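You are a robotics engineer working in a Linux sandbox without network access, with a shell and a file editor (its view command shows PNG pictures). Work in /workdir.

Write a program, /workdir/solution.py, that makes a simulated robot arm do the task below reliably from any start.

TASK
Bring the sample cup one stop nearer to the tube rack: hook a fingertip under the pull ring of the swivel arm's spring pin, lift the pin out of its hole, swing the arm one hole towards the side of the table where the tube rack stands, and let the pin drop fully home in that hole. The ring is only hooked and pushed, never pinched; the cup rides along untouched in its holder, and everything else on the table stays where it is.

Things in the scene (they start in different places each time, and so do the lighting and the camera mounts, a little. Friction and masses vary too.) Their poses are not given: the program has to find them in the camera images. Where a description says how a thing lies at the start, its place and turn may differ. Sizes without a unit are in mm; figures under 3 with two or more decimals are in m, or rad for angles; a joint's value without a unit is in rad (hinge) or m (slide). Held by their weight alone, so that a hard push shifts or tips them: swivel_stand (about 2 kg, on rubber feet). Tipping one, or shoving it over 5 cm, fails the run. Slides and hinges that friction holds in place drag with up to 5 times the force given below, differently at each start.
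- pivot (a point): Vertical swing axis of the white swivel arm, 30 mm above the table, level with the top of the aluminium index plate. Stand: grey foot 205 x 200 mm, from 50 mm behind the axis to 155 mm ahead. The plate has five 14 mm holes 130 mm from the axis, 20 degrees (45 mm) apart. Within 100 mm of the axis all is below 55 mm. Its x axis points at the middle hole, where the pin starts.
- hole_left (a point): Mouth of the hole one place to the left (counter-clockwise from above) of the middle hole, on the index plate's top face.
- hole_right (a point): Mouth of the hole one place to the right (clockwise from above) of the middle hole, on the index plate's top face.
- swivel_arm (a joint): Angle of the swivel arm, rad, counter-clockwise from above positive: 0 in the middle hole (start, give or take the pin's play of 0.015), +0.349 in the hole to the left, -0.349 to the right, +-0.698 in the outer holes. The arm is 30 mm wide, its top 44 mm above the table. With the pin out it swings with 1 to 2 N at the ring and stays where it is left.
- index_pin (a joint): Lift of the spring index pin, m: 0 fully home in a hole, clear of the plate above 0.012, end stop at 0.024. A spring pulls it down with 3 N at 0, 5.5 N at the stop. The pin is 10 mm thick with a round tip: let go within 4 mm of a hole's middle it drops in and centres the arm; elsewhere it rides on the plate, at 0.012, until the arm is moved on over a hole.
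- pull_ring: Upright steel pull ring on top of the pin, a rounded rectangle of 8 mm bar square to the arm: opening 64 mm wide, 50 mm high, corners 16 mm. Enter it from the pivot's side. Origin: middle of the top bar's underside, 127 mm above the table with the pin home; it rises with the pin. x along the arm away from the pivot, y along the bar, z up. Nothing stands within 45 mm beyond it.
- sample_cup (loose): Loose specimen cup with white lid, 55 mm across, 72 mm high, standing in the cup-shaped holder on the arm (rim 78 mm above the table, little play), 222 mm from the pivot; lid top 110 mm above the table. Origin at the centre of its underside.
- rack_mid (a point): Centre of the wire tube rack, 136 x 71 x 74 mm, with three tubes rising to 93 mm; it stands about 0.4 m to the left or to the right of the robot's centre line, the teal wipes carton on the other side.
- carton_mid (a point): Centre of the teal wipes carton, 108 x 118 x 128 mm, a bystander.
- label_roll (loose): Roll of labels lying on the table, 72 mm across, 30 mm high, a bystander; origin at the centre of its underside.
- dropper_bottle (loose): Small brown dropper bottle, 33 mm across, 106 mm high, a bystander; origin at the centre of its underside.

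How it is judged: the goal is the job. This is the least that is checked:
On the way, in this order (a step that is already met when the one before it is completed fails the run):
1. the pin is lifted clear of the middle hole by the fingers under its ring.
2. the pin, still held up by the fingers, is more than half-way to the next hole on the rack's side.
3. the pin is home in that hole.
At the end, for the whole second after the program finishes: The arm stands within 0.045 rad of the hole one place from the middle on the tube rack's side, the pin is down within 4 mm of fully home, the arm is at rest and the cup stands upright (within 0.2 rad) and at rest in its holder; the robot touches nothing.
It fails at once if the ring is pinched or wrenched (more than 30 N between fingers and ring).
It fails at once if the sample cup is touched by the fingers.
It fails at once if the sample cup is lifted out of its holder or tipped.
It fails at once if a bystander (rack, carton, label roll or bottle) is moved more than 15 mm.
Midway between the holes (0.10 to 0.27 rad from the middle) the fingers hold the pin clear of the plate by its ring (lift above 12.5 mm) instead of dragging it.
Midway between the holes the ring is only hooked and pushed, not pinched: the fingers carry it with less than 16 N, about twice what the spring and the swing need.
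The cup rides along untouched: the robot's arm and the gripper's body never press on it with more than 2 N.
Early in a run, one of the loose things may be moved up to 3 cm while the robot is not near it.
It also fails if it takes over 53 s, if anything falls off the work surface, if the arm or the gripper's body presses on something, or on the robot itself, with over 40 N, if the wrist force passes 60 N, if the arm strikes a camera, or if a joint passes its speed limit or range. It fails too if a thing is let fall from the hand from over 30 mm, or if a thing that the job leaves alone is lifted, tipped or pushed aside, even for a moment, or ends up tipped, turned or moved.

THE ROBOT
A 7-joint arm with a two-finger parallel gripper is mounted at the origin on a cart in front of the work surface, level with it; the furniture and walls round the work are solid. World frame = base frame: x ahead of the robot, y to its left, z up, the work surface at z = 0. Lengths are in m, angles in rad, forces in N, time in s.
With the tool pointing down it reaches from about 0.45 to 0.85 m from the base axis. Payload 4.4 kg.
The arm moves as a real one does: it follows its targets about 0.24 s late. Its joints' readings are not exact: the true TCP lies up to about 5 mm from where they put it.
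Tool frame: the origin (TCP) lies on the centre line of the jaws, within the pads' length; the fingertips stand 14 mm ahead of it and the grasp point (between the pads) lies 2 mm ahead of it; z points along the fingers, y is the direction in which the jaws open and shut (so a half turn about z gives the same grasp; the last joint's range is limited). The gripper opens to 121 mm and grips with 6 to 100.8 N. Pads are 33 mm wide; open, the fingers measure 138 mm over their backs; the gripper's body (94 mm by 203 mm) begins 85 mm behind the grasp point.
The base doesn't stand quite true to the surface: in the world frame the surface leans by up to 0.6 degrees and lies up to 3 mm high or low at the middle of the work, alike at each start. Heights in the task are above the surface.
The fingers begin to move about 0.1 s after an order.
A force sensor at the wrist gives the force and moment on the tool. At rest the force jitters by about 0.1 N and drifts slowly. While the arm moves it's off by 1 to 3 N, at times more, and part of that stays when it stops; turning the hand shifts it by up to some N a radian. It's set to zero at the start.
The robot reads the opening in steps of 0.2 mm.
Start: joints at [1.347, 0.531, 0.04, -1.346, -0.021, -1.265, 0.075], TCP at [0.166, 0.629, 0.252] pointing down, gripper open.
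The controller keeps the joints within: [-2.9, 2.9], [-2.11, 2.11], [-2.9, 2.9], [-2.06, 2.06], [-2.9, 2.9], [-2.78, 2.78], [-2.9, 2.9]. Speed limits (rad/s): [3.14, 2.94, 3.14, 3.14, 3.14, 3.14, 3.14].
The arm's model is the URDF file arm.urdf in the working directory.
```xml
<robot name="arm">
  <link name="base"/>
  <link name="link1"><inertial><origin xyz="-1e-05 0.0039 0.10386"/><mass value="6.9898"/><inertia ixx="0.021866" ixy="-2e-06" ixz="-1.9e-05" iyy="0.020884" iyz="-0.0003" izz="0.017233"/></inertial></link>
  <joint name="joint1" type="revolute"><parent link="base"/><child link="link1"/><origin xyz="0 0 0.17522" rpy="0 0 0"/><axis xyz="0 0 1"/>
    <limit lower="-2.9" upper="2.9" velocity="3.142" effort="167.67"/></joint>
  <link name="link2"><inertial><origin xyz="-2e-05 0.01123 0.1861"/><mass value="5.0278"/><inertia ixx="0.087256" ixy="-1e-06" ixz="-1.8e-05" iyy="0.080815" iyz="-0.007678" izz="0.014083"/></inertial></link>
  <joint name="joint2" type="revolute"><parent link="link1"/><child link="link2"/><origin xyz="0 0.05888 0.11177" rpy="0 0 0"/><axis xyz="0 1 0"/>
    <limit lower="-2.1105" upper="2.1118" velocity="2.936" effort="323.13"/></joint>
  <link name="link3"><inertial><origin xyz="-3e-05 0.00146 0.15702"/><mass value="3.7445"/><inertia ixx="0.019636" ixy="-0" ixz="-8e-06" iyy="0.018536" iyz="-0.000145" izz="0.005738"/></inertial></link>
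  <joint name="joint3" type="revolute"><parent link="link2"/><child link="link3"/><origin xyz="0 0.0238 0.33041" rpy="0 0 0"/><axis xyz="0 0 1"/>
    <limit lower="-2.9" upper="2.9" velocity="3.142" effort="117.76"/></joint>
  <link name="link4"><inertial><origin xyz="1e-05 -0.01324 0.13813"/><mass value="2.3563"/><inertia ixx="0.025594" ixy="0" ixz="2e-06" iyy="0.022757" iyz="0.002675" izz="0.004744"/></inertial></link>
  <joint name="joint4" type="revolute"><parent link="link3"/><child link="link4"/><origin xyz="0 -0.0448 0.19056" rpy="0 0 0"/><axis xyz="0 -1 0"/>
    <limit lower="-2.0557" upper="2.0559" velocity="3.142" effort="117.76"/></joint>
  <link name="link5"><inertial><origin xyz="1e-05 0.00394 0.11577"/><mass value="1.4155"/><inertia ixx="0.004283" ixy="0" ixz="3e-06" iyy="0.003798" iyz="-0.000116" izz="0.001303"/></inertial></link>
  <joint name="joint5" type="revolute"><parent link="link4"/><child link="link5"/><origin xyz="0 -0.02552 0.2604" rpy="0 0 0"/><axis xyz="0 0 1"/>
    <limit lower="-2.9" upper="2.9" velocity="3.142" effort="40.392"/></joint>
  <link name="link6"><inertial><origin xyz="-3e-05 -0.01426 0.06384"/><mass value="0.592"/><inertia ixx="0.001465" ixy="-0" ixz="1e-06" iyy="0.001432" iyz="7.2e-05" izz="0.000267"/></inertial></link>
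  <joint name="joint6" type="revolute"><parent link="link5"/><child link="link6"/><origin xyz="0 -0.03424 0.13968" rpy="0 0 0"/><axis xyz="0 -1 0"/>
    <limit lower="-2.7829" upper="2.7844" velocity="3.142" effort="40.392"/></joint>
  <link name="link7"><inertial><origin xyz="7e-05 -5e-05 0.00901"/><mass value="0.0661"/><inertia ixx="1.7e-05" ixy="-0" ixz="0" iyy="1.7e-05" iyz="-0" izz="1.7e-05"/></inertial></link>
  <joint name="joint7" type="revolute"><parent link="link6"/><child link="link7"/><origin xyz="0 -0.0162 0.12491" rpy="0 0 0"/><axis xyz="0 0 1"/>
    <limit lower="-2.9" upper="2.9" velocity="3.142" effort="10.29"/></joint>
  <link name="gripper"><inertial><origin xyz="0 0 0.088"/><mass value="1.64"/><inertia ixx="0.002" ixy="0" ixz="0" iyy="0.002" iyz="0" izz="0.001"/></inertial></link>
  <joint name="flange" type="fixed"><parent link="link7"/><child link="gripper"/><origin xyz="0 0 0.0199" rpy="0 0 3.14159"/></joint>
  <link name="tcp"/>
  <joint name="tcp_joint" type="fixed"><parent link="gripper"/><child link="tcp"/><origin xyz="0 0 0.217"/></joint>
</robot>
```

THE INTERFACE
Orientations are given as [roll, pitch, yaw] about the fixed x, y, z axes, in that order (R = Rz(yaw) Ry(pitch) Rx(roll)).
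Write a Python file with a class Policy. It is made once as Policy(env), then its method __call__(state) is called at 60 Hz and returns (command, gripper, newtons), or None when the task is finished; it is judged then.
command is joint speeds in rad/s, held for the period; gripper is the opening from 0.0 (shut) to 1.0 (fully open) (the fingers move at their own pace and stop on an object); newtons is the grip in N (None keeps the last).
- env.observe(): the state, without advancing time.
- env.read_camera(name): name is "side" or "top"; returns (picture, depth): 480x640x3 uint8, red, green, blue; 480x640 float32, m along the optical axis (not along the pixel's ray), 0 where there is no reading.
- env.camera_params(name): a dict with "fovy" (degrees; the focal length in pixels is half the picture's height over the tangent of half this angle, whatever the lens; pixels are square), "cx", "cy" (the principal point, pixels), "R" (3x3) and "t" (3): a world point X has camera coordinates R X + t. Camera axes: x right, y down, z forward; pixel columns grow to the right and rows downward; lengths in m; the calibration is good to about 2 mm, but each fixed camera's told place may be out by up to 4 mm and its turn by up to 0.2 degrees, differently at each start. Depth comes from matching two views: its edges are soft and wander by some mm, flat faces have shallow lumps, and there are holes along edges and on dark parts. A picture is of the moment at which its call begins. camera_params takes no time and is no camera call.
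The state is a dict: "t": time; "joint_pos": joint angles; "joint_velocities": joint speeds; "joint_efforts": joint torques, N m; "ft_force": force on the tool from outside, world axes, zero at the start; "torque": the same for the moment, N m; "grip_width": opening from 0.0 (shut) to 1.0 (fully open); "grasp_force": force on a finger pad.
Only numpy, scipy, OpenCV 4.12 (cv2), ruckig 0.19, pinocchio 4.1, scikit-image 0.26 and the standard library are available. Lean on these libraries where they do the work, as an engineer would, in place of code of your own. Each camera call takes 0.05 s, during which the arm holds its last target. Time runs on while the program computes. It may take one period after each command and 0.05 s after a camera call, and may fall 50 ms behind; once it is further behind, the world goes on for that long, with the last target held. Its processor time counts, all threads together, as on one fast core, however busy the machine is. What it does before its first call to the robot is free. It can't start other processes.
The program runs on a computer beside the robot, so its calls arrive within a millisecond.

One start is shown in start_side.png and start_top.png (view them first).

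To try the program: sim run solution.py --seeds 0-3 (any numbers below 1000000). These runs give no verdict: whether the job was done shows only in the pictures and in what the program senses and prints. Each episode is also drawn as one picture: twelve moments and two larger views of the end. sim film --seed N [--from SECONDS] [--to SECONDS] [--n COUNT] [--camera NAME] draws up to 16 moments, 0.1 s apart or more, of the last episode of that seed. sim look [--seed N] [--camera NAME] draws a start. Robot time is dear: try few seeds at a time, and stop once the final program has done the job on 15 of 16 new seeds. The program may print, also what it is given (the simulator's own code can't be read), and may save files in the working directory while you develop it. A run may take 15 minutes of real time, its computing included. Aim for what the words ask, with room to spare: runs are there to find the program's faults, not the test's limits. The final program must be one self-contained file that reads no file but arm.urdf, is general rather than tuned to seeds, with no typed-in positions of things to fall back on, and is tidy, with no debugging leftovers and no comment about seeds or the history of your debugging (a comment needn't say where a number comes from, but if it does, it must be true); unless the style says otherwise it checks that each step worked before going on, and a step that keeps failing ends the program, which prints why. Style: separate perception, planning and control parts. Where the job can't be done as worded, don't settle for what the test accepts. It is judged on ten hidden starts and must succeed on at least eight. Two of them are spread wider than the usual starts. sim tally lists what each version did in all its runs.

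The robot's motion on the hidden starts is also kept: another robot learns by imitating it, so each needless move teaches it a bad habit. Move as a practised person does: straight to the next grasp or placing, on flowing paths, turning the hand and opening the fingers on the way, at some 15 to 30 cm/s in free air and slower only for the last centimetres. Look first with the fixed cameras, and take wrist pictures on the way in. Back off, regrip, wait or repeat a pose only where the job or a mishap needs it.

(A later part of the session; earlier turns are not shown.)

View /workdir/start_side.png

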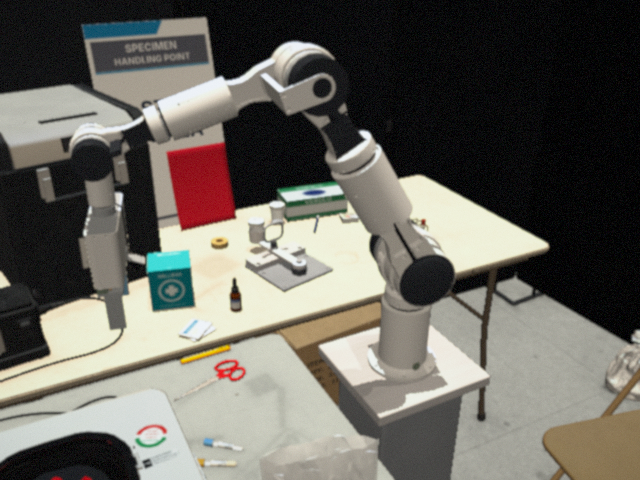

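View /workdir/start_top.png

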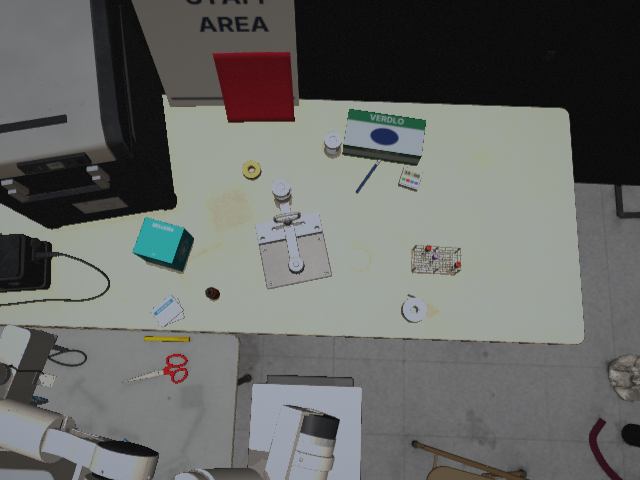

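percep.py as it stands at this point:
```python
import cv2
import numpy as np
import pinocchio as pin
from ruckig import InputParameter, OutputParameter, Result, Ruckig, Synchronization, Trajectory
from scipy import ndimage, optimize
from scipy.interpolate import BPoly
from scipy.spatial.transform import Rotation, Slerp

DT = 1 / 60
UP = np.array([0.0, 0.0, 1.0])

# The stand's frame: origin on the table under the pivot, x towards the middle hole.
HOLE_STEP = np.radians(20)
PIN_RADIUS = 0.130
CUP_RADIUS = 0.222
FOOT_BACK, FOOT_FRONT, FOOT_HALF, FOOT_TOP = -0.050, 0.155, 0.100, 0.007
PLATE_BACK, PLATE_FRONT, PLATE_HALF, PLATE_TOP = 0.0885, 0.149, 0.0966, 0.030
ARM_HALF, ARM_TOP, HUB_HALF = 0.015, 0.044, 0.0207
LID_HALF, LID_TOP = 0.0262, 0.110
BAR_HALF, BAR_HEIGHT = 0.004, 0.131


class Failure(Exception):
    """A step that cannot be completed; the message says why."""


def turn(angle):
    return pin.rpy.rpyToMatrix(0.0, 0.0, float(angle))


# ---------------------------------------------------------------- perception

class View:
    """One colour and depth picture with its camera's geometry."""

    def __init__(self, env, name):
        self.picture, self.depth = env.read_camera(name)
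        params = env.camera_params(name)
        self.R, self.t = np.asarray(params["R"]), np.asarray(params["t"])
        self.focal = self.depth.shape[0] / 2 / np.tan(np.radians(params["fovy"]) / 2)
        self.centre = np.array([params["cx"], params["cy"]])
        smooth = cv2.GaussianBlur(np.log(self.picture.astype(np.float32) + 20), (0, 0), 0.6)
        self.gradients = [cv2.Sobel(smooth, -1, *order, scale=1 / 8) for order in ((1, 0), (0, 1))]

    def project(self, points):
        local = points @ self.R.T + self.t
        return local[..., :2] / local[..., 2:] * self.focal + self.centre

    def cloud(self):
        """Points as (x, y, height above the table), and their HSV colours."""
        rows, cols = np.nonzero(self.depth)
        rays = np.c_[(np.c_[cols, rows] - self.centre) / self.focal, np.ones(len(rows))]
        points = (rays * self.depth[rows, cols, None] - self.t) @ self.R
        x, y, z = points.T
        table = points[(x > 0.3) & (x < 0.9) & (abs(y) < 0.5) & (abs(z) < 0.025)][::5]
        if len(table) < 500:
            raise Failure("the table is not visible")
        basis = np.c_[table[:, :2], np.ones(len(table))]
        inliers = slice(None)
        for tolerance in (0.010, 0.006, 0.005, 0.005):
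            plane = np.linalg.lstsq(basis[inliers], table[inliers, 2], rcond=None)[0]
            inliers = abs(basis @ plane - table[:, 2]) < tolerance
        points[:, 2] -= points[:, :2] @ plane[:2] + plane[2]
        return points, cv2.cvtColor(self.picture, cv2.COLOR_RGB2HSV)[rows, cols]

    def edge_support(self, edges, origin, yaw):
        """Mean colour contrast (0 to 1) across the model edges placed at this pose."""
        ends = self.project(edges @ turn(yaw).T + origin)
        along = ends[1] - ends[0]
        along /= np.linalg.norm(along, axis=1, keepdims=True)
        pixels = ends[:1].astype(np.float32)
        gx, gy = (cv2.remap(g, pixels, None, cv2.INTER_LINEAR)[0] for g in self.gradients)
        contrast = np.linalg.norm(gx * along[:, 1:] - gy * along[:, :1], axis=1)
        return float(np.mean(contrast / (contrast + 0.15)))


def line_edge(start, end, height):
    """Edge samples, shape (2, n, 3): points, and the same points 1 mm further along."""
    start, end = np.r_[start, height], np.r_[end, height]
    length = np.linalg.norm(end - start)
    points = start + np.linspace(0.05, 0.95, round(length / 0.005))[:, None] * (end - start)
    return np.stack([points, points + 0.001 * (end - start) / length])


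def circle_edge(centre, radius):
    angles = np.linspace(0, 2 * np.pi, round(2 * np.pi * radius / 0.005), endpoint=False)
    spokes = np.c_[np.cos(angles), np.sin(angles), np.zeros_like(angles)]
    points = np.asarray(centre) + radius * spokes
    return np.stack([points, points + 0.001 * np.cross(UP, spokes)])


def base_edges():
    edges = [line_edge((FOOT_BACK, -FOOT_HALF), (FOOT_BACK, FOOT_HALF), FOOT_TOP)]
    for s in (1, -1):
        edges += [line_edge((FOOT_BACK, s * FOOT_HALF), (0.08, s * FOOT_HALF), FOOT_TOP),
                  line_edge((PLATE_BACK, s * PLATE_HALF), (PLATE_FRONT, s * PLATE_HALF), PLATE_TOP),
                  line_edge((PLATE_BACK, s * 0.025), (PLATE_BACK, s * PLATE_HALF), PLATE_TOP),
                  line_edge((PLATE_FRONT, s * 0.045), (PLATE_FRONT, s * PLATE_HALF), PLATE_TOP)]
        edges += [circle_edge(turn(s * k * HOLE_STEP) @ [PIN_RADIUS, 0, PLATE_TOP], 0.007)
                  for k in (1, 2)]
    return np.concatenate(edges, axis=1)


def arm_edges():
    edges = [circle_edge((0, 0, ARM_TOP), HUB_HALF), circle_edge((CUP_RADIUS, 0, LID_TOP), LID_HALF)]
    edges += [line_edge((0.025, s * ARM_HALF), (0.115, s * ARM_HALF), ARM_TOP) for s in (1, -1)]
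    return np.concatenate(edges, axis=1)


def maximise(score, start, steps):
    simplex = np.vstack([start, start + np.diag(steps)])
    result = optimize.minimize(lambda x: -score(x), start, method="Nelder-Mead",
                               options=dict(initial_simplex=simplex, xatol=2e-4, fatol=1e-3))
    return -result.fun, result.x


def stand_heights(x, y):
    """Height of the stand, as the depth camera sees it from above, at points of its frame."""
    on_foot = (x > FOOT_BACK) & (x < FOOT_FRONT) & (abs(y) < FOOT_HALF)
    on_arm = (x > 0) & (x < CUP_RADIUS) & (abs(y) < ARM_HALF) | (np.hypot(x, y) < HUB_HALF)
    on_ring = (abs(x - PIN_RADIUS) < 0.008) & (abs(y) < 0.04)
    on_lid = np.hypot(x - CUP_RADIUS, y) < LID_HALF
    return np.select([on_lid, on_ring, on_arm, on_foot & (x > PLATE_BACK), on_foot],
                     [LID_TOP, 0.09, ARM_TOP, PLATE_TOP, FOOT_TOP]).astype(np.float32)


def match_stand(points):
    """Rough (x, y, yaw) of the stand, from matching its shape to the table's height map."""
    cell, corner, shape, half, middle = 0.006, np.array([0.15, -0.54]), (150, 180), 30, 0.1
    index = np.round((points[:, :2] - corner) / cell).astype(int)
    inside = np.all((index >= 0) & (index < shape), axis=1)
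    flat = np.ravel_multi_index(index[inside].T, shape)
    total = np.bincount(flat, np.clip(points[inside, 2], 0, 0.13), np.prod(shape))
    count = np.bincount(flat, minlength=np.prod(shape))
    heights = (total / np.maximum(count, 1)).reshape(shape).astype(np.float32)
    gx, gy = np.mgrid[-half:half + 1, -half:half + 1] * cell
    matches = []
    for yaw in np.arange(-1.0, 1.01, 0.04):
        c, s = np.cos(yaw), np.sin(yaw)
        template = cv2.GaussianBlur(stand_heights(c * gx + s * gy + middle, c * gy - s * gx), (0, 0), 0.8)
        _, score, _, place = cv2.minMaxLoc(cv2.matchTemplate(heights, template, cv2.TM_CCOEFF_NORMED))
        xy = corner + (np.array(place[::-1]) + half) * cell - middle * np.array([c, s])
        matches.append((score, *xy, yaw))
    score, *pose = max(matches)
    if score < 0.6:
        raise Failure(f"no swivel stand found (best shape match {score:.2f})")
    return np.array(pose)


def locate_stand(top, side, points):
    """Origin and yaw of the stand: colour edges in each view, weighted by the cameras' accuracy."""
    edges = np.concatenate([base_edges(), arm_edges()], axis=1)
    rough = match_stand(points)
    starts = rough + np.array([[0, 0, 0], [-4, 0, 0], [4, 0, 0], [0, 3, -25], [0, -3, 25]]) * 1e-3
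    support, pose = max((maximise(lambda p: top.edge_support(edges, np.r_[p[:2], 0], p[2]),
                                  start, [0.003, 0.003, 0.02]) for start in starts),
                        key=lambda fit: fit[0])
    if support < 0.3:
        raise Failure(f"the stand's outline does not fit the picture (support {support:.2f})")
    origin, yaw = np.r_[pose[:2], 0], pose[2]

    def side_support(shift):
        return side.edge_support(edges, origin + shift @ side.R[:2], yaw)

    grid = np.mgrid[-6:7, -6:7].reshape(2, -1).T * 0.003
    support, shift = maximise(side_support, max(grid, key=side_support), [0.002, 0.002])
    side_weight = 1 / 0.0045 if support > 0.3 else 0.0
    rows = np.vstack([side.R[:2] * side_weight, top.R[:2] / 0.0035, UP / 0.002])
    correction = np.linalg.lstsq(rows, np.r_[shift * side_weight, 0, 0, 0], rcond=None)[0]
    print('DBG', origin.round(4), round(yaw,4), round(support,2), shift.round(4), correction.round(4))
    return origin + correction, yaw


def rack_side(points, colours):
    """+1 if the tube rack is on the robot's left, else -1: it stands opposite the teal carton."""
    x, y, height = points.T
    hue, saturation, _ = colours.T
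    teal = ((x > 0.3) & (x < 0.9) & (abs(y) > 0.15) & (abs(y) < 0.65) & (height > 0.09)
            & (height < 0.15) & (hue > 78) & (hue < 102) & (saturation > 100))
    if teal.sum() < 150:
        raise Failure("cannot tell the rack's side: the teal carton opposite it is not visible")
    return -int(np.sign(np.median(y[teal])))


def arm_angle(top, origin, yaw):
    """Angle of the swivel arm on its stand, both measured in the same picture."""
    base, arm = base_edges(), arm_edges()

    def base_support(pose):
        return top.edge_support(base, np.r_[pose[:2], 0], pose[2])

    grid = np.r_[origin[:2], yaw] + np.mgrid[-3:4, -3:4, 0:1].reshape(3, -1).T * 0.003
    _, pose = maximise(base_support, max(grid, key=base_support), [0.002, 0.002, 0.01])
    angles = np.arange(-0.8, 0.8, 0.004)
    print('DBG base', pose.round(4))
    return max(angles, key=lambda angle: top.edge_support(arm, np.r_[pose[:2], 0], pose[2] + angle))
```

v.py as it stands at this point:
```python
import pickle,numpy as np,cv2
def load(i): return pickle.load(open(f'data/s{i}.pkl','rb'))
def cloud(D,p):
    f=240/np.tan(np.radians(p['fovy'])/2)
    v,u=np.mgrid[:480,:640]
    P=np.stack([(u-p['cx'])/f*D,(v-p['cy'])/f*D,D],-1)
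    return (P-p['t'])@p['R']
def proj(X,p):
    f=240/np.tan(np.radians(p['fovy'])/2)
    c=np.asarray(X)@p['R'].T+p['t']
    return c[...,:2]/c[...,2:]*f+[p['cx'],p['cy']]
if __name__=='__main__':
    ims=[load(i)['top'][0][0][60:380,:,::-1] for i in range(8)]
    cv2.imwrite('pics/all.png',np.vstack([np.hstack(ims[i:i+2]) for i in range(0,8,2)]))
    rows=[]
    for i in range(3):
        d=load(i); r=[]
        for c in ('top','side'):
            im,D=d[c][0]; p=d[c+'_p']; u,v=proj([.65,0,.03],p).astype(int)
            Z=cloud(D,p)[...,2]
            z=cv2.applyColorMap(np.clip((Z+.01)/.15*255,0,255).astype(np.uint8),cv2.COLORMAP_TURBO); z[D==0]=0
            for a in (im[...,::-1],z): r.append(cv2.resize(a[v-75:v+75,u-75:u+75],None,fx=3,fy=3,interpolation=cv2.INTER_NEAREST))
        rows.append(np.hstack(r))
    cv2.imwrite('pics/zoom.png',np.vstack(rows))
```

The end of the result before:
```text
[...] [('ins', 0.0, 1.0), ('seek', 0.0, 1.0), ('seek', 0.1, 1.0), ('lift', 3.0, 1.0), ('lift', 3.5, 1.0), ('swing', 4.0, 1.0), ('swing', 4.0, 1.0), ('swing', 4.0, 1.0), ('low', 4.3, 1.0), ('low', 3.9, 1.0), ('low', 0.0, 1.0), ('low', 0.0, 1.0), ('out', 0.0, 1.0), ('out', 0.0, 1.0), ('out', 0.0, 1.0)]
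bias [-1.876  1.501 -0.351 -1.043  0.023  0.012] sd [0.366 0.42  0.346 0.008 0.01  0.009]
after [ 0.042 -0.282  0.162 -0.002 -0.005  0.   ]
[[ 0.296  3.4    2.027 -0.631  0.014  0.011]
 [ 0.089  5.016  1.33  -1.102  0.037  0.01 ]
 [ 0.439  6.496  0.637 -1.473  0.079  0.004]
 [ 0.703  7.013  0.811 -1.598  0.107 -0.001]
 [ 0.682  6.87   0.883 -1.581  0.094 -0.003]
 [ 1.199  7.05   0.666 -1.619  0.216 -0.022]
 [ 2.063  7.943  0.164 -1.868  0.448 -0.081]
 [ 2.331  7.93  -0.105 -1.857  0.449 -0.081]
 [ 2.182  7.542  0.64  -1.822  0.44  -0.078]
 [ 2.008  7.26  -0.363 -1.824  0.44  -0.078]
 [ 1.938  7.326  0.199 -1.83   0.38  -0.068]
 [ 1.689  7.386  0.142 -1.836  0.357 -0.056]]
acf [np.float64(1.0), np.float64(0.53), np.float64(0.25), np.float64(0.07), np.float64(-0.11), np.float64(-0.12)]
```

```bash
cd /workdir; python3 - <<'E'
s=open('percep.py').read()
s=s[:s.index('def arm_angle')]
s='\n'.join(l for l in s.split('\n') if 'DBG' not in l)
s=s[s.index('DT = 1'):]
head='''"""Move the swivel arm one hole towards the tube rack, hooking its pin's ring with one finger.

The open hand leans back towards the pivot and slides its lower finger through the ring. Using
the lower finger and swinging the elbow out both help the arm to lean the hand this near its base.
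The robot hides the stand from the cameras while it works, so each step is checked by touch.
"""
from collections import deque

import cv2
import numpy as np
import pinocchio as pin
from ruckig import InputParameter, OutputParameter, Ruckig, Synchronization, Trajectory
from scipy import optimize
from scipy.interpolate import BPoly, CubicSpline

'''
body='''# ------------------------------------------------------------------ planning

FINGERTIP = np.array([0.0, 0.0605, 0.014])  # end of the open lower finger's pad, in the tool frame
FINGER_THICKNESS = 0.0085
JOINT_LIMITS = np.array([2.9, 2.11, 2.9, 2.055, 2.9, 2.78, 2.9])
JOINT_MARGIN = 0.04
ELBOW_OUT = -1.2        # joint 3 while the finger is at the ring
TRAVEL_SPEED = 0.30
ENTRY_SPEED = 0.09
STANDOFF = 0.035        # the straight entry starts this far short of the top bar
OVERHANG = 0.016        # the hooked fingertip stands this far beyond the ring's plane
LEAD = 0.002            # the finger enters off-centre, towards the corner it will push
LIFT = 0.0185           # midway between clearing the plate and the pin's end stop
RETREAT_RISE = 0.04

# Hook coordinates, all in m: along the pin's arc, along the finger, upwards, away from the pivot.
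ARC, DEPTH, RISE, OUT = range(4)


class Unreachable(Failure):
    pass


class Kinematics:
    def __init__(self):
        self.model = pin.buildModelFromUrdf("arm.urdf")
        self.data = self.model.createData()
        self.tcp = self.model.getFrameId("tcp")

    def pose(self, q):
        pin.framesForwardKinematics(self.model, self.data, q)
        return self.data.oMf[self.tcp].copy()

    def solve(self, pose, guess, margin=JOINT_MARGIN):
        """Joint angles for a TCP pose, with joint 3 kept as it is in the guess."""
        q, free = np.array(guess, dtype=float), [0, 1, 3, 4, 5, 6]
        for _ in range(40):
            error = pin.log6(self.pose(q).actInv(pose)).vector
            if np.linalg.norm(error) < 1e-6:
                if np.all(abs(q) <= JOINT_LIMITS - margin):
                    return q
                break
            jacobian = pin.computeFrameJacobian(self.model, self.data, q, self.tcp)[:, free]
            step = np.linalg.solve(jacobian.T @ jacobian + 1e-6 * np.eye(6), jacobian.T @ error)
            q[free] += step / max(1.0, abs(step).max() / 0.2)
        raise Unreachable("the hand's pose is out of the arm's reach")


class Hook:
    """Hand poses around the ring, for a finger leaning `tilt` from the vertical."""

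    def __init__(self, origin, yaw, side, tilt):
        self.origin, self.yaw, self.side = origin, yaw, side
        self.sin, self.cos = np.sin(tilt), np.cos(tilt)
        self.along = np.array([self.sin, 0, -self.cos])
        self.normal = np.array([self.cos, 0, self.sin])
        # The pad passes this far under the top bar's axis: just below the middle of the opening.
        self.gap = (BAR_SPACING * self.sin - FINGER_THICKNESS) / 2 + 0.001
        self.depth = (OVERHANG + self.gap * self.cos) / self.sin
        self.touch_rise = (self.gap - BAR_HALF) / self.sin
        self.hole_arc = side * HOLE_STEP * PIN_RADIUS
        self.entry = np.array([0, -STANDOFF, 0, 0])

    def frame(self, arc):
        """Axes of the swivel arm: outwards, to the left, up."""
        return turn(self.yaw + arc / PIN_RADIUS)

    def pose(self, place):
        frame = self.frame(place[ARC])
        tip = ([PIN_RADIUS + place[OUT], self.side * LEAD, BAR_HEIGHT + place[RISE]]
               + place[DEPTH] * self.along - self.gap * self.normal)
        hand = frame @ np.c_[np.cross(self.along, self.normal), -self.normal, self.along]
        return pin.SE3(hand, self.origin + frame @ tip - hand @ FINGERTIP)

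    def place(self, pose):
        """Hook coordinates of a TCP pose, with OUT zero: RISE is then the pad's level at the ring."""
        x, y, z = turn(-self.yaw) @ (pose.act(FINGERTIP) - self.origin)
        radius = np.hypot(x, y)
        tip = np.array([radius - PIN_RADIUS, 0, z - BAR_HEIGHT]) + self.gap * self.normal
        depth = tip[0] / self.sin
        angle = np.arctan2(y, x) - self.side * LEAD / radius
        return np.array([angle * PIN_RADIUS, depth, tip[2] + depth * self.cos, 0])


def plan_approach(kinematics, hook, start, goal):
    """Joint targets, one per period, along one curve that ends moving along the finger."""
    first, last = kinematics.pose(start), kinematics.pose(goal)
    lead_in = last.translation - 0.13 * last.rotation[:, 2]
    lead_out = (first.translation + lead_in) / 2
    curve = BPoly(np.array([first.translation, lead_out, lead_in, last.translation])[:, None], [0, 1])
    points = curve(np.linspace(0, 1, 60))
    distance = np.r_[0, np.cumsum(np.linalg.norm(np.diff(points, axis=0), axis=1))]
    progress = np.clip(distance / (distance[-1] - 0.01), 0, 1)
    path = []
    for point, blend in zip(points, progress ** 2 * (3 - 2 * progress)):
        guess = start + blend * (goal - start)
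        path.append(kinematics.solve(pin.SE3(kinematics.pose(guess).rotation, point), guess))

    timing, profile = InputParameter(1), Trajectory(1)
    timing.current_position, timing.target_position = [0], [distance[-1]]
    timing.target_velocity = [ENTRY_SPEED]
    timing.max_velocity, timing.max_acceleration, timing.max_jerk = [TRAVEL_SPEED], [0.7], [3.0]
    timing.min_acceleration = [-0.3]
    Ruckig(1).calculate(timing, profile)
    times = np.arange(profile.duration, 0, -DT)[::-1]
    return CubicSpline(distance, path)([profile.at_time(t)[0][0] for t in times])


def plan_job(kinematics, start, origin, yaw, side):
    """The flattest hook that the arm can hold all through the job, and the approach to it."""
    elbow_out_posture = [0.7, 0.8, ELBOW_OUT, -1.95, 1.7, -0.8, 0.0]
    for tilt in np.radians(np.arange(50, 27, -1)):
        hook = Hook(origin, yaw, side, tilt)
        try:
            goal = kinematics.solve(hook.pose(hook.entry), elbow_out_posture)
            for arc in (0, hook.hole_arc):
                for depth, rise in ((hook.depth, 0), (-STANDOFF, 0), (-STANDOFF, RETREAT_RISE)):
                    kinematics.solve(hook.pose([arc, depth, rise, 0]), goal)
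            return hook, plan_approach(kinematics, hook, start, goal)
        except Unreachable:
            continue
    raise Failure("the arm cannot lean the hand far enough to hook the ring")


# ------------------------------------------------------------------- control

TOUCH_LOAD = 1.2        # N on the pad that count as carrying the ring
SPRING_FORCE = 4.9      # N, with the pin lifted
BUMP_FORCE = 5.0
FORCE_LIMIT = 15.0
EASE_GAIN = 0.0005      # m/s of radial give per N of excess pad load
SEEK_SPEED = 0.03
SWING_SPEED = 0.035
ENTRY_TRIES = 3
HOLE_SEARCH = (0.001, 0.0065, 0.012, 0.0175, -0.0045)  # swings past the nominal hole, in turn


class Robot:
    """Streams joint targets, blends moves in hook coordinates and keeps the sensor readings."""

    def __init__(self, kinematics, hook, state):
        self.kinematics, self.hook = kinematics, hook
        self.target = np.array(state["joint_pos"])
        self.forces, self.loads = deque(maxlen=6), deque(maxlen=2)
        self.force_zero = np.zeros(3)
        self.ruckig, self.motion, self.output = Ruckig(4, DT), InputParameter(4), OutputParameter(4)
        self.motion.synchronization = Synchronization.No
        self.motion.current_position = self.motion.target_position = hook.entry.tolist()
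        self.motion.current_velocity = [0, ENTRY_SPEED, 0, 0]
        self.motion.max_velocity = [ENTRY_SPEED] * 4
        self.motion.max_acceleration = [0.15, 0.4, 0.4, 0.4]
        self.motion.max_jerk = [1.5, 4.0, 4.0, 10.0]
        self.sense(state)

    def sense(self, state):
        self.place = self.hook.place(self.kinematics.pose(np.asarray(state["joint_pos"])))
        self.forces.append(np.array(state["ft_force"]))
        self.loads.append(2 * state["grasp_force"])  # with one pad loaded, the reading is half its load

    @property
    def commanded(self):
        return self.motion.current_position

    @property
    def load(self):
        return np.mean(self.loads)

    @property
    def force(self):
        """Force on the hand in the swivel arm's axes."""
        return self.hook.frame(self.place[ARC]).T @ (np.mean(self.forces, axis=0) - self.force_zero)

    def zero_force(self):
        self.force_zero = np.mean(self.forces, axis=0)

    def aim(self, axis, position, speed):
        positions, speeds = self.motion.target_position, self.motion.max_velocity
        positions[axis], speeds[axis] = position, speed
        self.motion.target_position, self.motion.max_velocity = positions, speeds

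    def speeds_to(self, q):
        speeds, self.target = (q - self.target) / DT, q
        return speeds

    def step(self):
        self.ruckig.update(self.motion, self.output)
        self.output.pass_to_input(self.motion)
        return self.speeds_to(self.kinematics.solve(self.hook.pose(self.commanded), self.target, 0.005))


class Job:
    """The steps of the job, as generators of joint speeds."""

    def __init__(self, robot, hook, approach):
        self.robot, self.hook, self.approach = robot, hook, approach
        self.entry_rise = 0.0
        self.home_rise = hook.touch_rise  # the pad's level where it meets the ring with the pin home

    def run(self):
        for q in self.approach:
            yield self.robot.speeds_to(q)
        try:
            yield from self.enter()
            yield from self.find_bar()
            yield from self.move_pin()
        except Failure as failure:
            print(f"Giving up: {failure}.")
        else:
            print("The pin is home in the next hole on the rack's side.")
        yield from self.withdraw()

    @property
    def lift(self):
        return self.robot.place[RISE] - self.home_rise

    def until(self, done, what, each_period=None, timeout=4.0):
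        for _ in range(round(timeout / DT)):
            if done():
                return
            if each_period:
                each_period()
            yield self.robot.step()
        raise Failure(f"timed out {what}")

    def aim_level(self, level, speed):
        """Head for a level of the pad at the ring, allowing for the radial give so far."""
        give = self.robot.commanded[OUT] * self.hook.cos / self.hook.sin
        self.robot.aim(RISE, level - give, speed)

    def ease(self, least_share=0.0):
        """Move radially so that the sloping pad neither wedges against the ring nor lets it slip."""
        robot = self.robot
        if np.linalg.norm(robot.force) > FORCE_LIMIT:
            raise Failure("the ring resists with too much force")
        frictionless = SPRING_FORCE / self.hook.sin
        wanted = np.clip(robot.load, least_share * frictionless, 0.85 * frictionless)
        out = robot.motion.target_position[OUT] + EASE_GAIN * (wanted - robot.load) * DT
        robot.aim(OUT, np.clip(out, -0.005, 0.003), SEEK_SPEED)

    def enter(self):
        """Slide the finger through the ring; after a bump, back out and shift away from it."""
        robot, hook = self.robot, self.hook

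        def bumped():
            return np.linalg.norm(robot.force) > BUMP_FORCE

        for _ in range(ENTRY_TRIES):
            robot.aim(DEPTH, hook.depth, ENTRY_SPEED)
            yield from self.until(lambda: robot.place[DEPTH] > -0.015, "nearing the ring")
            robot.zero_force()
            yield from self.until(lambda: bumped() or robot.commanded[DEPTH] > hook.depth - 0.012,
                                  "entering the ring")
            if not bumped():
                return
            push = robot.force / np.linalg.norm(robot.force)
            print("The finger bumped the ring; trying again.")
            robot.aim(DEPTH, -STANDOFF, ENTRY_SPEED)
            yield from self.until(lambda: robot.place[DEPTH] < -0.02, "backing out of the ring")
            self.entry_rise += 0.006 * np.sign(push @ hook.normal)
            robot.aim(RISE, self.entry_rise, SEEK_SPEED)
        raise Failure("the finger keeps bumping the ring")

    def find_bar(self):
        """Scoop upwards until the pad takes up the ring's top bar."""
        robot = self.robot
        robot.aim(RISE, self.entry_rise + self.hook.touch_rise + 0.03, SEEK_SPEED)
        yield from self.until(lambda: robot.load > TOUCH_LOAD, "feeling for the ring", self.ease)
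        self.home_rise = robot.place[RISE]

    def move_pin(self):
        for extra in HOLE_SEARCH:
            yield from self.raise_pin()
            yield from self.swing(self.hook.hole_arc + self.hook.side * extra)
            yield from self.lower_pin()
            if self.lift < 0.004:
                return
            print("The pin came down on the plate; moving it on.")
        raise Failure("the pin does not drop into the hole")

    def raise_pin(self):
        self.aim_level(self.home_rise + LIFT, SEEK_SPEED)
        yield from self.until(lambda: self.lift > LIFT - 0.004, "lifting the pin", self.ease)
        self.check_hooked()

    def swing(self, arc):
        def carry():
            self.check_hooked()
            self.ease(least_share=0.7)

        self.robot.aim(ARC, arc, SWING_SPEED)
        yield from self.until(lambda: abs(self.robot.place[ARC] - arc) < 0.003, "swinging the arm", carry)

    def lower_pin(self):
        """Sink until the ring stops following: at its first level only if the pin is in a hole."""
        robot = self.robot
        self.aim_level(self.home_rise - self.hook.touch_rise, SEEK_SPEED)
        yield from self.until(lambda: robot.load < TOUCH_LOAD or self.lift < 0, "lowering the pin", self.ease)

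    def check_hooked(self):
        if self.robot.load < TOUCH_LOAD:
            raise Failure("the ring slipped off the finger")

    def withdraw(self):
        robot = self.robot
        free_level = self.home_rise - self.hook.touch_rise
        self.aim_level(free_level, 2 * SEEK_SPEED)
        yield from self.until(lambda: self.lift < 0.002, "unhooking the finger")
        robot.aim(DEPTH, -STANDOFF, 0.15)
        yield from self.until(lambda: robot.commanded[DEPTH] < -0.01, "leaving the ring")
        self.aim_level(free_level + RETREAT_RISE, 0.15)
        yield from self.until(lambda: robot.place[RISE] > free_level + RETREAT_RISE - 0.002, "moving clear")


class Policy:
    def __init__(self, env):
        cv2.setNumThreads(1)
        self.commands = self.work(env, Kinematics())
        self.state = None

    def work(self, env, kinematics):
        try:
            top, side = View(env, "top"), View(env, "side")
            points, colours = top.cloud()
            origin, yaw = locate_stand(top, side, points)
            start = np.array(self.state["joint_pos"])
            hook, approach = plan_job(kinematics, start, origin, yaw, rack_side(points, colours))
            robot = Robot(kinematics, hook, self.state)
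            for speeds in Job(robot, hook, approach).run():
                yield speeds, 1.0, None
                robot.sense(self.state)
        except Failure as failure:
            print(f"Stopped: {failure}.")

    def __call__(self, state):
        self.state = state
        return next(self.commands, None)
'''
s=s.replace("BAR_HALF, BAR_HEIGHT = 0.004, 0.131","BAR_HALF, BAR_HEIGHT, BAR_SPACING = 0.004, 0.131, 0.058  # heights are of the ring bars' axes")
open('solution.py','w').write(head+s+body)
E
cat > t2.py <<'E'
from solution import *
import time
np.set_printoptions(precision=2,suppress=True,linewidth=200)
K=Kinematics(); q0=np.array([1.347,0.531,0.04,-1.346,-0.021,-1.265,0.075])
for x in(.38,.42,.5,.55):
 for y in(-.16,0,.16):
  for yaw in(-.45,0,.45):
   o=[]
   for sd in(1,-1):
    t=time.process_time()
    try: h,A=plan_job(K,q0,np.array([x,y,0]),yaw,sd)
    except Failure as f: o.append('FAIL'); continue
    t=time.process_time()-t
    tip=np.array([K.pose(q).act(FINGERTIP) for q in A]); far=np.linalg.norm(tip[:,:2]-tip[-1,:2],axis=1)>.12
    q=A[-1];Q=[]
    try:
      for a in np.linspace(0,h.hole_arc*1.3,30): q=K.solve(h.pose([a,h.depth,h.touch_rise+LIFT,0]),q,.005);Q.append(q)
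    except Failure: o.append('SW')
    Q=np.array(Q)
    o.append('tilt %2.0f T %.1f vmax %.2f zmin %.3f cpu %.2f q6 %.2f swv %.2f'%(np.degrees(np.arcsin(h.sin)),len(A)/60,abs(np.diff(A,axis=0)).max()*60,tip[far,2].min(),t,Q[:,5].max(),abs(np.diff(Q,axis=0)).max()/(.059/29)*.035))
   print(x,y,yaw,' | '.join(o))
E
python3 t2.py
```

```text
0.38 -0.16 -0.45 FAIL | FAIL
0.38 -0.16 0 tilt 29 T 3.6 vmax 1.33 zmin 0.228 cpu 0.04 q6 -0.99 swv 0.24 | tilt 30 T 3.6 vmax 1.39 zmin 0.226 cpu 0.03 q6 -0.78 swv 0.28
0.38 -0.16 0.45 tilt 36 T 3.4 vmax 0.88 zmin 0.220 cpu 0.02 q6 -1.26 swv 0.21 | tilt 36 T 3.4 vmax 0.87 zmin 0.220 cpu 0.01 q6 -0.99 swv 0.21
0.38 0 -0.45 FAIL | FAIL
0.38 0 0 FAIL | FAIL
0.38 0 0.45 tilt 30 T 3.0 vmax 1.27 zmin 0.236 cpu 0.02 q6 -0.97 swv 0.23 | tilt 30 T 3.0 vmax 1.24 zmin 0.236 cpu 0.01 q6 -0.76 swv 0.27
0.38 0.16 -0.45 tilt 33 T 2.8 vmax 2.11 zmin 0.230 cpu 0.02 q6 -0.49 swv 0.46 | tilt 33 T 2.8 vmax 2.12 zmin 0.230 cpu 0.02 q6 -0.48 swv 0.47
0.38 0.16 0 tilt 32 T 2.7 vmax 1.90 zmin 0.235 cpu 0.02 q6 -0.60 swv 0.37 | tilt 32 T 2.7 vmax 1.90 zmin 0.235 cpu 0.02 q6 -0.51 swv 0.45
0.38 0.16 0.45 tilt 34 T 2.5 vmax 1.58 zmin 0.236 cpu 0.01 q6 -0.78 swv 0.27 | tilt 34 T 2.5 vmax 1.57 zmin 0.236 cpu 0.01 q6 -0.56 swv 0.39
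0.42 -0.16 -0.45 tilt 30 T 3.8 vmax 1.54 zmin 0.223 cpu 0.05 q6 -0.80 swv 0.29 | tilt 29 T 3.8 vmax 1.43 zmin 0.224 cpu 0.05 q6 -0.67 swv 0.35
0.42 -0.16 0 tilt 34 T 3.6 vmax 1.26 zmin 0.220 cpu 0.04 q6 -0.99 swv 0.23 | tilt 35 T 3.7 vmax 1.28 zmin 0.217 cpu 0.03 q6 -0.73 swv 0.30
0.42 -0.16 0.45 tilt 41 T 3.5 vmax 0.82 zmin 0.211 cpu 0.03 q6 -1.34 swv 0.20 | tilt 41 T 3.5 vmax 0.82 zmin 0.211 cpu 0.01 q6 -1.02 swv 0.20
0.42 0 -0.45 tilt 30 T 3.4 vmax 1.62 zmin 0.226 cpu 0.04 q6 -0.64 swv 0.36 | tilt 30 T 3.4 vmax 1.64 zmin 0.226 cpu 0.04 q6 -0.56 swv 0.41
0.42 0 0 tilt 32 T 3.2 vmax 1.61 zmin 0.227 cpu 0.03 q6 -0.78 swv 0.28 | tilt 32 T 3.2 vmax 1.61 zmin 0.227 cpu 0.03 q6 -0.59 swv 0.38
0.42 0 0.45 tilt 35 T 3.0 vmax 1.14 zmin 0.226 cpu 0.02 q6 -1.02 swv 0.22 | tilt 35 T 3.0 vmax 1.12 zmin 0.226 cpu 0.01 q6 -0.75 swv 0.28
0.42 0.16 -0.45 tilt 38 T 2.9 vmax 2.14 zmin 0.219 cpu 0.03 q6 -0.42 swv 0.56 | tilt 38 T 2.9 vmax 2.15 zmin 0.219 cpu 0.03 q6 -0.42 swv 0.56
0.42 0.16 0 tilt 36 T 2.8 vmax 1.85 zmin 0.227 cpu 0.03 q6 -0.58 swv 0.40 | tilt 36 T 2.8 vmax 1.85 zmin 0.227 cpu 0.03 q6 -0.46 swv 0.51
0.42 0.16 0.45 tilt 38 T 2.6 vmax 1.48 zmin 0.227 cpu 0.02 q6 -0.81 swv 0.26 | tilt 38 T 2.6 vmax 1.47 zmin 0.227 cpu 0.02 q6 -0.54 swv 0.42
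0.5 -0.16 -0.45 tilt 38 T 3.9 vmax 1.51 zmin 0.209 cpu 0.05 q6 -0.72 swv 0.33 | tilt 38 T 3.9 vmax 1.51 zmin 0.209 cpu 0.05 q6 -0.53 swv 0.49
0.5 -0.16 0 tilt 43 T 3.8 vmax 1.10 zmin 0.202 cpu 0.04 q6 -1.02 swv 0.21 | tilt 44 T 3.8 vmax 1.11 zmin 0.201 cpu 0.03 q6 -0.67 swv 0.31
0.5 -0.16 0.45 tilt 50 T 3.6 vmax 0.84 zmin 0.192 cpu 0.01 q6 -1.47 swv 0.21 | tilt 50 T 3.6 vmax 0.84 zmin 0.192 cpu 0.01 q6 -1.10 swv 0.24
0.5 0 -0.45 tilt 39 T 3.4 vmax 1.76 zmin 0.211 cpu 0.04 q6 -0.53 swv 0.47 | tilt 38 T 3.5 vmax 1.66 zmin 0.212 cpu 0.06 q6 -0.48 swv 0.52
0.5 0 0 tilt 41 T 3.3 vmax 1.54 zmin 0.209 cpu 0.03 q6 -0.77 swv 0.27 | tilt 41 T 3.3 vmax 1.53 zmin 0.209 cpu 0.03 q6 -0.50 swv 0.50
0.5 0 0.45 tilt 44 T 3.2 vmax 1.07 zmin 0.207 cpu 0.02 q6 -1.13 swv 0.21 | tilt 45 T 3.2 vmax 1.08 zmin 0.205 cpu 0.01 q6 -0.78 swv 0.24
0.5 0.16 -0.45 tilt 49 T 3.0 vmax 2.28 zmin 0.196 cpu 0.02 q6 -0.27 swv 0.96 | tilt 48 T 3.0 vmax 2.24 zmin 0.197 cpu 0.02 q6 -0.29 swv 0.88
0.5 0.16 0 tilt 46 T 2.9 vmax 2.08 zmin 0.203 cpu 0.02 q6 -0.53 swv 0.42 | tilt 45 T 2.9 vmax 1.97 zmin 0.205 cpu 0.03 q6 -0.35 swv 0.73
0.5 0.16 0.45 tilt 46 T 2.8 vmax 1.47 zmin 0.207 cpu 0.02 q6 -0.90 swv 0.23 | tilt 46 T 2.8 vmax 1.46 zmin 0.207 cpu 0.02 q6 -0.53 swv 0.41
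0.55 -0.16 -0.45 tilt 44 T 3.9 vmax 1.50 zmin 0.197 cpu 0.04 q6 -0.67 swv 0.35 | tilt 44 T 4.0 vmax 1.50 zmin 0.197 cpu 0.04 q6 -0.44 swv 0.62
0.55 -0.16 0 tilt 48 T 3.8 vmax 1.09 zmin 0.192 cpu 0.02 q6 -1.04 swv 0.23 | tilt 49 T 3.8 vmax 1.10 zmin 0.190 cpu 0.01 q6 -0.65 swv 0.31
0.55 -0.16 0.45 tilt 50 T 3.7 vmax 0.84 zmin 0.192 cpu 0.01 q6 -1.45 swv 0.21 | tilt 50 T 3.7 vmax 0.84 zmin 0.192 cpu 0.01 q6 -1.06 swv 0.24
0.55 0 -0.45 tilt 44 T 3.5 vmax 1.82 zmin 0.200 cpu 0.05 q6 -0.48 swv 0.54 | tilt 44 T 3.5 vmax 1.85 zmin 0.200 cpu 0.05 q6 -0.40 swv 0.66
0.55 0 0 tilt 46 T 3.4 vmax 1.47 zmin 0.198 cpu 0.03 q6 -0.79 swv 0.25 | tilt 46 T 3.4 vmax 1.46 zmin 0.198 cpu 0.03 q6 -0.45 swv 0.57
0.55 0 0.45 tilt 50 T 3.2 vmax 1.11 zmin 0.194 cpu 0.01 q6 -1.22 swv 0.23 | tilt 50 T 3.3 vmax 1.10 zmin 0.194 cpu 0.01 q6 -0.81 swv 0.25
0.55 0.16 -0.45 tilt 50 T 3.0 vmax 2.03 zmin 0.193 cpu 0.01 q6 -0.30 swv 0.92 | tilt 50 T 3.0 vmax 2.05 zmin 0.192 cpu 0.01 q6 -0.29 swv 0.91
0.55 0.16 0 tilt 50 T 3.0 vmax 2.03 zmin 0.194 cpu 0.01 q6 -0.54 swv 0.39 | tilt 50 T 3.0 vmax 2.03 zmin 0.194 cpu 0.01 q6 -0.29 swv 0.92
0.55 0.16 0.45 tilt 50 T 2.9 vmax 1.50 zmin 0.197 cpu 0.01 q6 -0.96 swv 0.25 | tilt 50 T 2.9 vmax 1.49 zmin 0.197 cpu 0.01 q6 -0.54 swv 0.38
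```

```bash
cd /workdir; python3 - <<'E'
s=open('solution.py').read()
s=s.replace("TRAVEL_SPEED = 0.30\n","TRAVEL_SPEED = 0.30\nJOINT_SPEED = 1.6\n")
s=s.replace("""    timing, profile = Inp""","""    steepest = np.max(abs(np.diff(path, axis=0)) / np.diff(distance)[:, None])
    speed = min(TRAVEL_SPEED, JOINT_SPEED / steepest)
    if speed < ENTRY_SPEED:
        raise Unreachable("the approach passes a singularity")
    timing, profile = Inp""").replace("[TRAVEL_SPEED], [0.7]","[speed], [0.7]")
s=s.replace("JOINT_MARGIN = 0.04","JOINT_MARGIN = 0.03").replace("np.arange(50, 27, -1)","np.arange(50, 23, -1)")
open('solution.py','w').write(s)
E
cat > mk.py <<'E'
import sys
s=open('solution.py').read(); p=open('percep.py').read()
err=sys.argv[2] if len(sys.argv)>2 else '0,0,0'
if len(sys.argv)>3: s=s.replace('np.arange(50,','np.arange(%s,'%sys.argv[3])
extra=sys.argv[4] if len(sys.argv)>4 else ''
s+='\n'+p[p.index('def arm_angle'):].replace("    print('DBG base', pose.round(4))\n","").replace("return max(angles","return pose, max(angles")+'''
import pickle
ERR=np.array([%s])*1e-3
%s
_ls=locate_stand; G={}
def locate_stand(top,side,pts):
    o,y=_ls(top,side,pts); G['o'],G['y'],G['top']=o,y,top; return o+turn(y)@ERR,y
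_J=Job
class Job(_J):
    def __init__(s,*a): super().__init__(*a); G['job']=s; G['ph']='approach'
    def until(s,done,what,*a,**k):
        G['ph']=what; yield from super().until(done,what,*a,**k)
_P=Policy
class Policy(_P):
    def work(s,env,K):
        L=[]; q0=np.array(s.state['joint_pos'])
        np.set_printoptions(precision=1,suppress=True,linewidth=200,floatmode='fixed')
        for c in super().work(env,K):
            j=G['job']; r=j.robot
            L.append((G['ph'],np.r_[s.state['t'],np.array(r.commanded)*1e3,r.place[:3]*1e3,j.lift*1e3,r.load,r.force,r.hook.frame(r.place[0]).T@s.state['torque']*10,s.state['joint_pos'][3]*100]))
            yield c
        q=r.target.copy()
        for i in range(110): yield (q0-q)*np.array([1,0,0,0,0,0,0])*.9*(np.sin(np.pi*i/110)**2)*2/110/DT,1.0,None
        for i in range(20): yield np.zeros(7),1.0,None
        p0,a0=arm_angle(G['top'],G['o'],G['y']); p1,a1=arm_angle(View(env,'top'),G['o'],G['y'])
        print('o',G['o']*1e3,'yaw %%.2f tilt %%.0f side %%d touch-pred %%.1f'%%(G['y'],np.degrees(np.arcsin(j.hook.sin)),j.hook.side,(j.home_rise-j.hook.touch_rise)*1e3),'ANGLE %%.3f -> %%.3f stand moved'%%(a0,a1),(p1-p0)*1e3)
        import itertools
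        for ph,g in itertools.groupby(L,key=lambda l:l[0]):
            A=np.array([l[1] for l in g]); 
            if ph not in('approach','nearing the ring'): print('%%-22s t %%.1f lift %%.1f load %%.1f..%%.1f'%%(ph,A[-1,0],A[-1,8],A[:,9].min(),A[:,9].max()),'F',A[:,10:13].min(0),A[:,10:13].max(0))
        pickle.dump(L,open('data/l_%%d.pkl'%%round(G['o'][0]*1e3),'wb'))
'''%(err,extra)
open(sys.argv[1],'w').write(s)
E
cat > show.py <<'E'
import pickle,sys,numpy as np
L=pickle.load(open('data/l_%s.pkl'%sys.argv[1],'rb'))
print(' '*10+''.join('%7s'%h for h in 't cArc cDep cRise cOut arc dep rise lift load Fr Ft Fz Tr Tt Tz q4'.split()))
for k,(p,a) in enumerate(L):
    if k%(30 if p=='approach' else 6)==0: print('%-10s'%p[:10]+''.join('%7.1f'%x for x in a))
E
python3 mk.py dev.py; sim run dev.py --seeds 2-5
```

```text
seed 2: ran (15.94 s, 0.16 s of it while the program computed)
  peaks (forces smoothed over 0.04 s; joint_speed as a share of its limit): {'wrist_N': 9.3, 'joint_speed': 0.44}
  printed:
    Giving up: timed out swinging the arm.
    o [425.2 -24.4  -0.7] yaw -0.24 tilt 31 side -1 touch-pred -3.7 ANGLE 0.000 -> -0.312 stand moved [ 1.0  0.0 -0.7]
    entering the ring      t 4.9 lift -15.5 load 0.0..0.0 F [ 0.0 -0.8 -1.0] [1.6 0.6 0.3]
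    feeling for the ring   t 5.6 lift -4.1 load 0.0..0.0 F [ 0.0 -1.0 -1.7] [ 1.3  0.2 -0.6]
    lifting the pin        t 6.1 lift 14.3 load 1.3..5.8 F [-3.1 -1.4 -5.2] [-0.0  0.1 -1.0]
    swinging the arm       t 10.1 lift 21.3 load 5.0..7.7 F [-5.0 -1.9 -6.4] [-1.6  4.9 -4.6]
    unhooking the finger   t 10.8 lift 3.2 load 0.0..8.0 F [-5.8 -0.1 -5.6] [ 1.3  4.0 -0.4]
    leaving the ring       t 11.5 lift -14.2 load 0.0..6.9 F [ 0.9 -0.4 -3.0] [9.9 2.1 7.4]
    moving clear           t 12.4 lift 22.9 load 0.0..0.0 F [ 0.4 -0.2 -1.4] [2.1 0.9 0.3]
seed 3: ran (13.91 s, 0.14 s of it while the program computed)
  peaks (forces smoothed over 0.04 s; joint_speed as a share of its limit): {'wrist_N': 8.55, 'joint_speed': 0.42}
  printed:
    The pin is home in the next hole on the rack's side.
    o [448.6  10.5  -0.1] yaw 0.05 tilt 36 side -1 touch-pred 1.2 ANGLE 0.000 -> -0.328 stand moved [-0.2  0.0 -0.0]
    entering the ring      t 4.5 lift -16.2 load 0.0..0.0 F [-1.1 -0.9  0.0] [0.1 0.3 0.8]
    feeling for the ring   t 5.4 lift 0.8 load 0.0..0.1 F [-1.1 -0.6 -0.7] [-0.3  0.6  0.7]
    lifting the pin        t 5.9 lift 14.4 load 1.4..5.3 F [-4.2 -1.0 -4.7] [-0.6 -0.2 -0.3]
    swinging the arm       t 7.8 lift 17.5 load 5.4..7.7 F [-6.8 -1.0 -5.4] [-4.2  3.5 -4.0]
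    lowering the pin       t 8.8 lift 0.5 load 7.3..8.6 F [-8.6 -0.1 -4.8] [-6.6  1.7 -3.1]
    leaving the ring       t 9.4 lift -15.9 load 0.0..7.2 F [-7.7 -1.3 -3.1] [0.2 1.0 0.5]
    moving clear           t 10.4 lift 21.3 load 0.0..0.0 F [-1.5 -1.1 -0.4] [-0.3  0.5  1.2]
seed 4: ran (14.53 s, 0.15 s of it while the program computed)
  peaks (forces smoothed over 0.04 s; joint_speed as a share of its limit): {'wrist_N': 8.57, 'joint_speed': 0.47}
  printed:
    The pin is home in the next hole on the rack's side.
    o [493.2  99.3  -0.8] yaw -0.25 tilt 42 side 1 touch-pred 9.0 ANGLE 0.004 -> 0.360 stand moved [-0.5 -0.1  3.4]
    entering the ring      t 5.0 lift -17.4 load 0.0..0.0 F [-1.4 -0.0 -0.9] [0.0 1.5 0.7]
    feeling for the ring   t 6.3 lift 8.8 load 0.0..1.2 F [-1.1  0.1 -1.4] [-0.1  1.8 -0.4]
    lifting the pin        t 6.8 lift 14.5 load 2.4..5.1 F [-3.2 -0.5 -5.6] [-0.7  0.5 -1.4]
    swinging the arm       t 8.5 lift 17.1 load 5.2..8.2 F [-8.2 -2.9 -6.1] [-3.2 -0.3 -5.0]
    lowering the pin       t 9.5 lift 0.4 load 6.1..8.3 F [-8.1 -2.2 -6.1] [-6.1 -1.2 -3.4]
    leaving the ring       t 10.1 lift -17.0 load 0.0..6.1 F [-6.4 -1.4 -3.2] [-0.1  1.0  0.2]
    moving clear           t 11.0 lift 19.8 load 0.0..0.0 F [-1.6 -0.1 -1.7] [-0.3  2.1 -0.2]
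seed 5: ran (13.97 s, 0.16 s of it while the program computed)
  peaks (forces smoothed over 0.04 s; joint_speed as a share of its limit): {'wrist_N': 9.88, 'joint_speed': 0.43}
  printed:
    The pin is home in the next hole on the rack's side.
    o [438.6 -18.8  -0.3] yaw -0.13 tilt 33 side 1 touch-pred 3.3 ANGLE 0.004 -> 0.348 stand moved [-0.3 -0.1  4.0]
    entering the ring      t 4.7 lift -16.0 load 0.0..0.0 F [-1.6 -0.4 -1.2] [0.0 0.7 0.0]
    feeling for the ring   t 5.7 lift 3.0 load 0.0..0.1 F [-2.2 -0.6 -1.8] [-0.3  0.8 -0.5]
    lifting the pin        t 6.2 lift 14.1 load 1.4..5.3 F [-3.9 -0.8 -5.6] [-1.0 -0.1 -1.9]
    swinging the arm       t 8.0 lift 16.5 load 5.4..7.4 F [-6.4 -3.7 -6.6] [-4.0 -0.8 -5.0]
    lowering the pin       t 8.9 lift 0.2 load 7.4..9.9 F [-9.2 -2.4 -5.9] [-5.9 -1.4 -3.6]
    leaving the ring       t 9.5 lift -14.6 load 0.0..7.5 F [-8.3 -2.0 -3.5] [0.1 0.4 0.8]
    moving clear           t 10.4 lift 22.1 load 0.0..0.0 F [-1.6 -0.9 -1.5] [0.3 0.6 0.2]
seed 2 drawn, picture: /workdir/pics/film_14_2.png
seed 3 drawn, picture: /workdir/pics/film_14_3.png
seed 4 drawn, picture: /workdir/pics/film_14_4.png
seed 5 drawn, picture: /workdir/pics/film_14_5.png
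4 run
```

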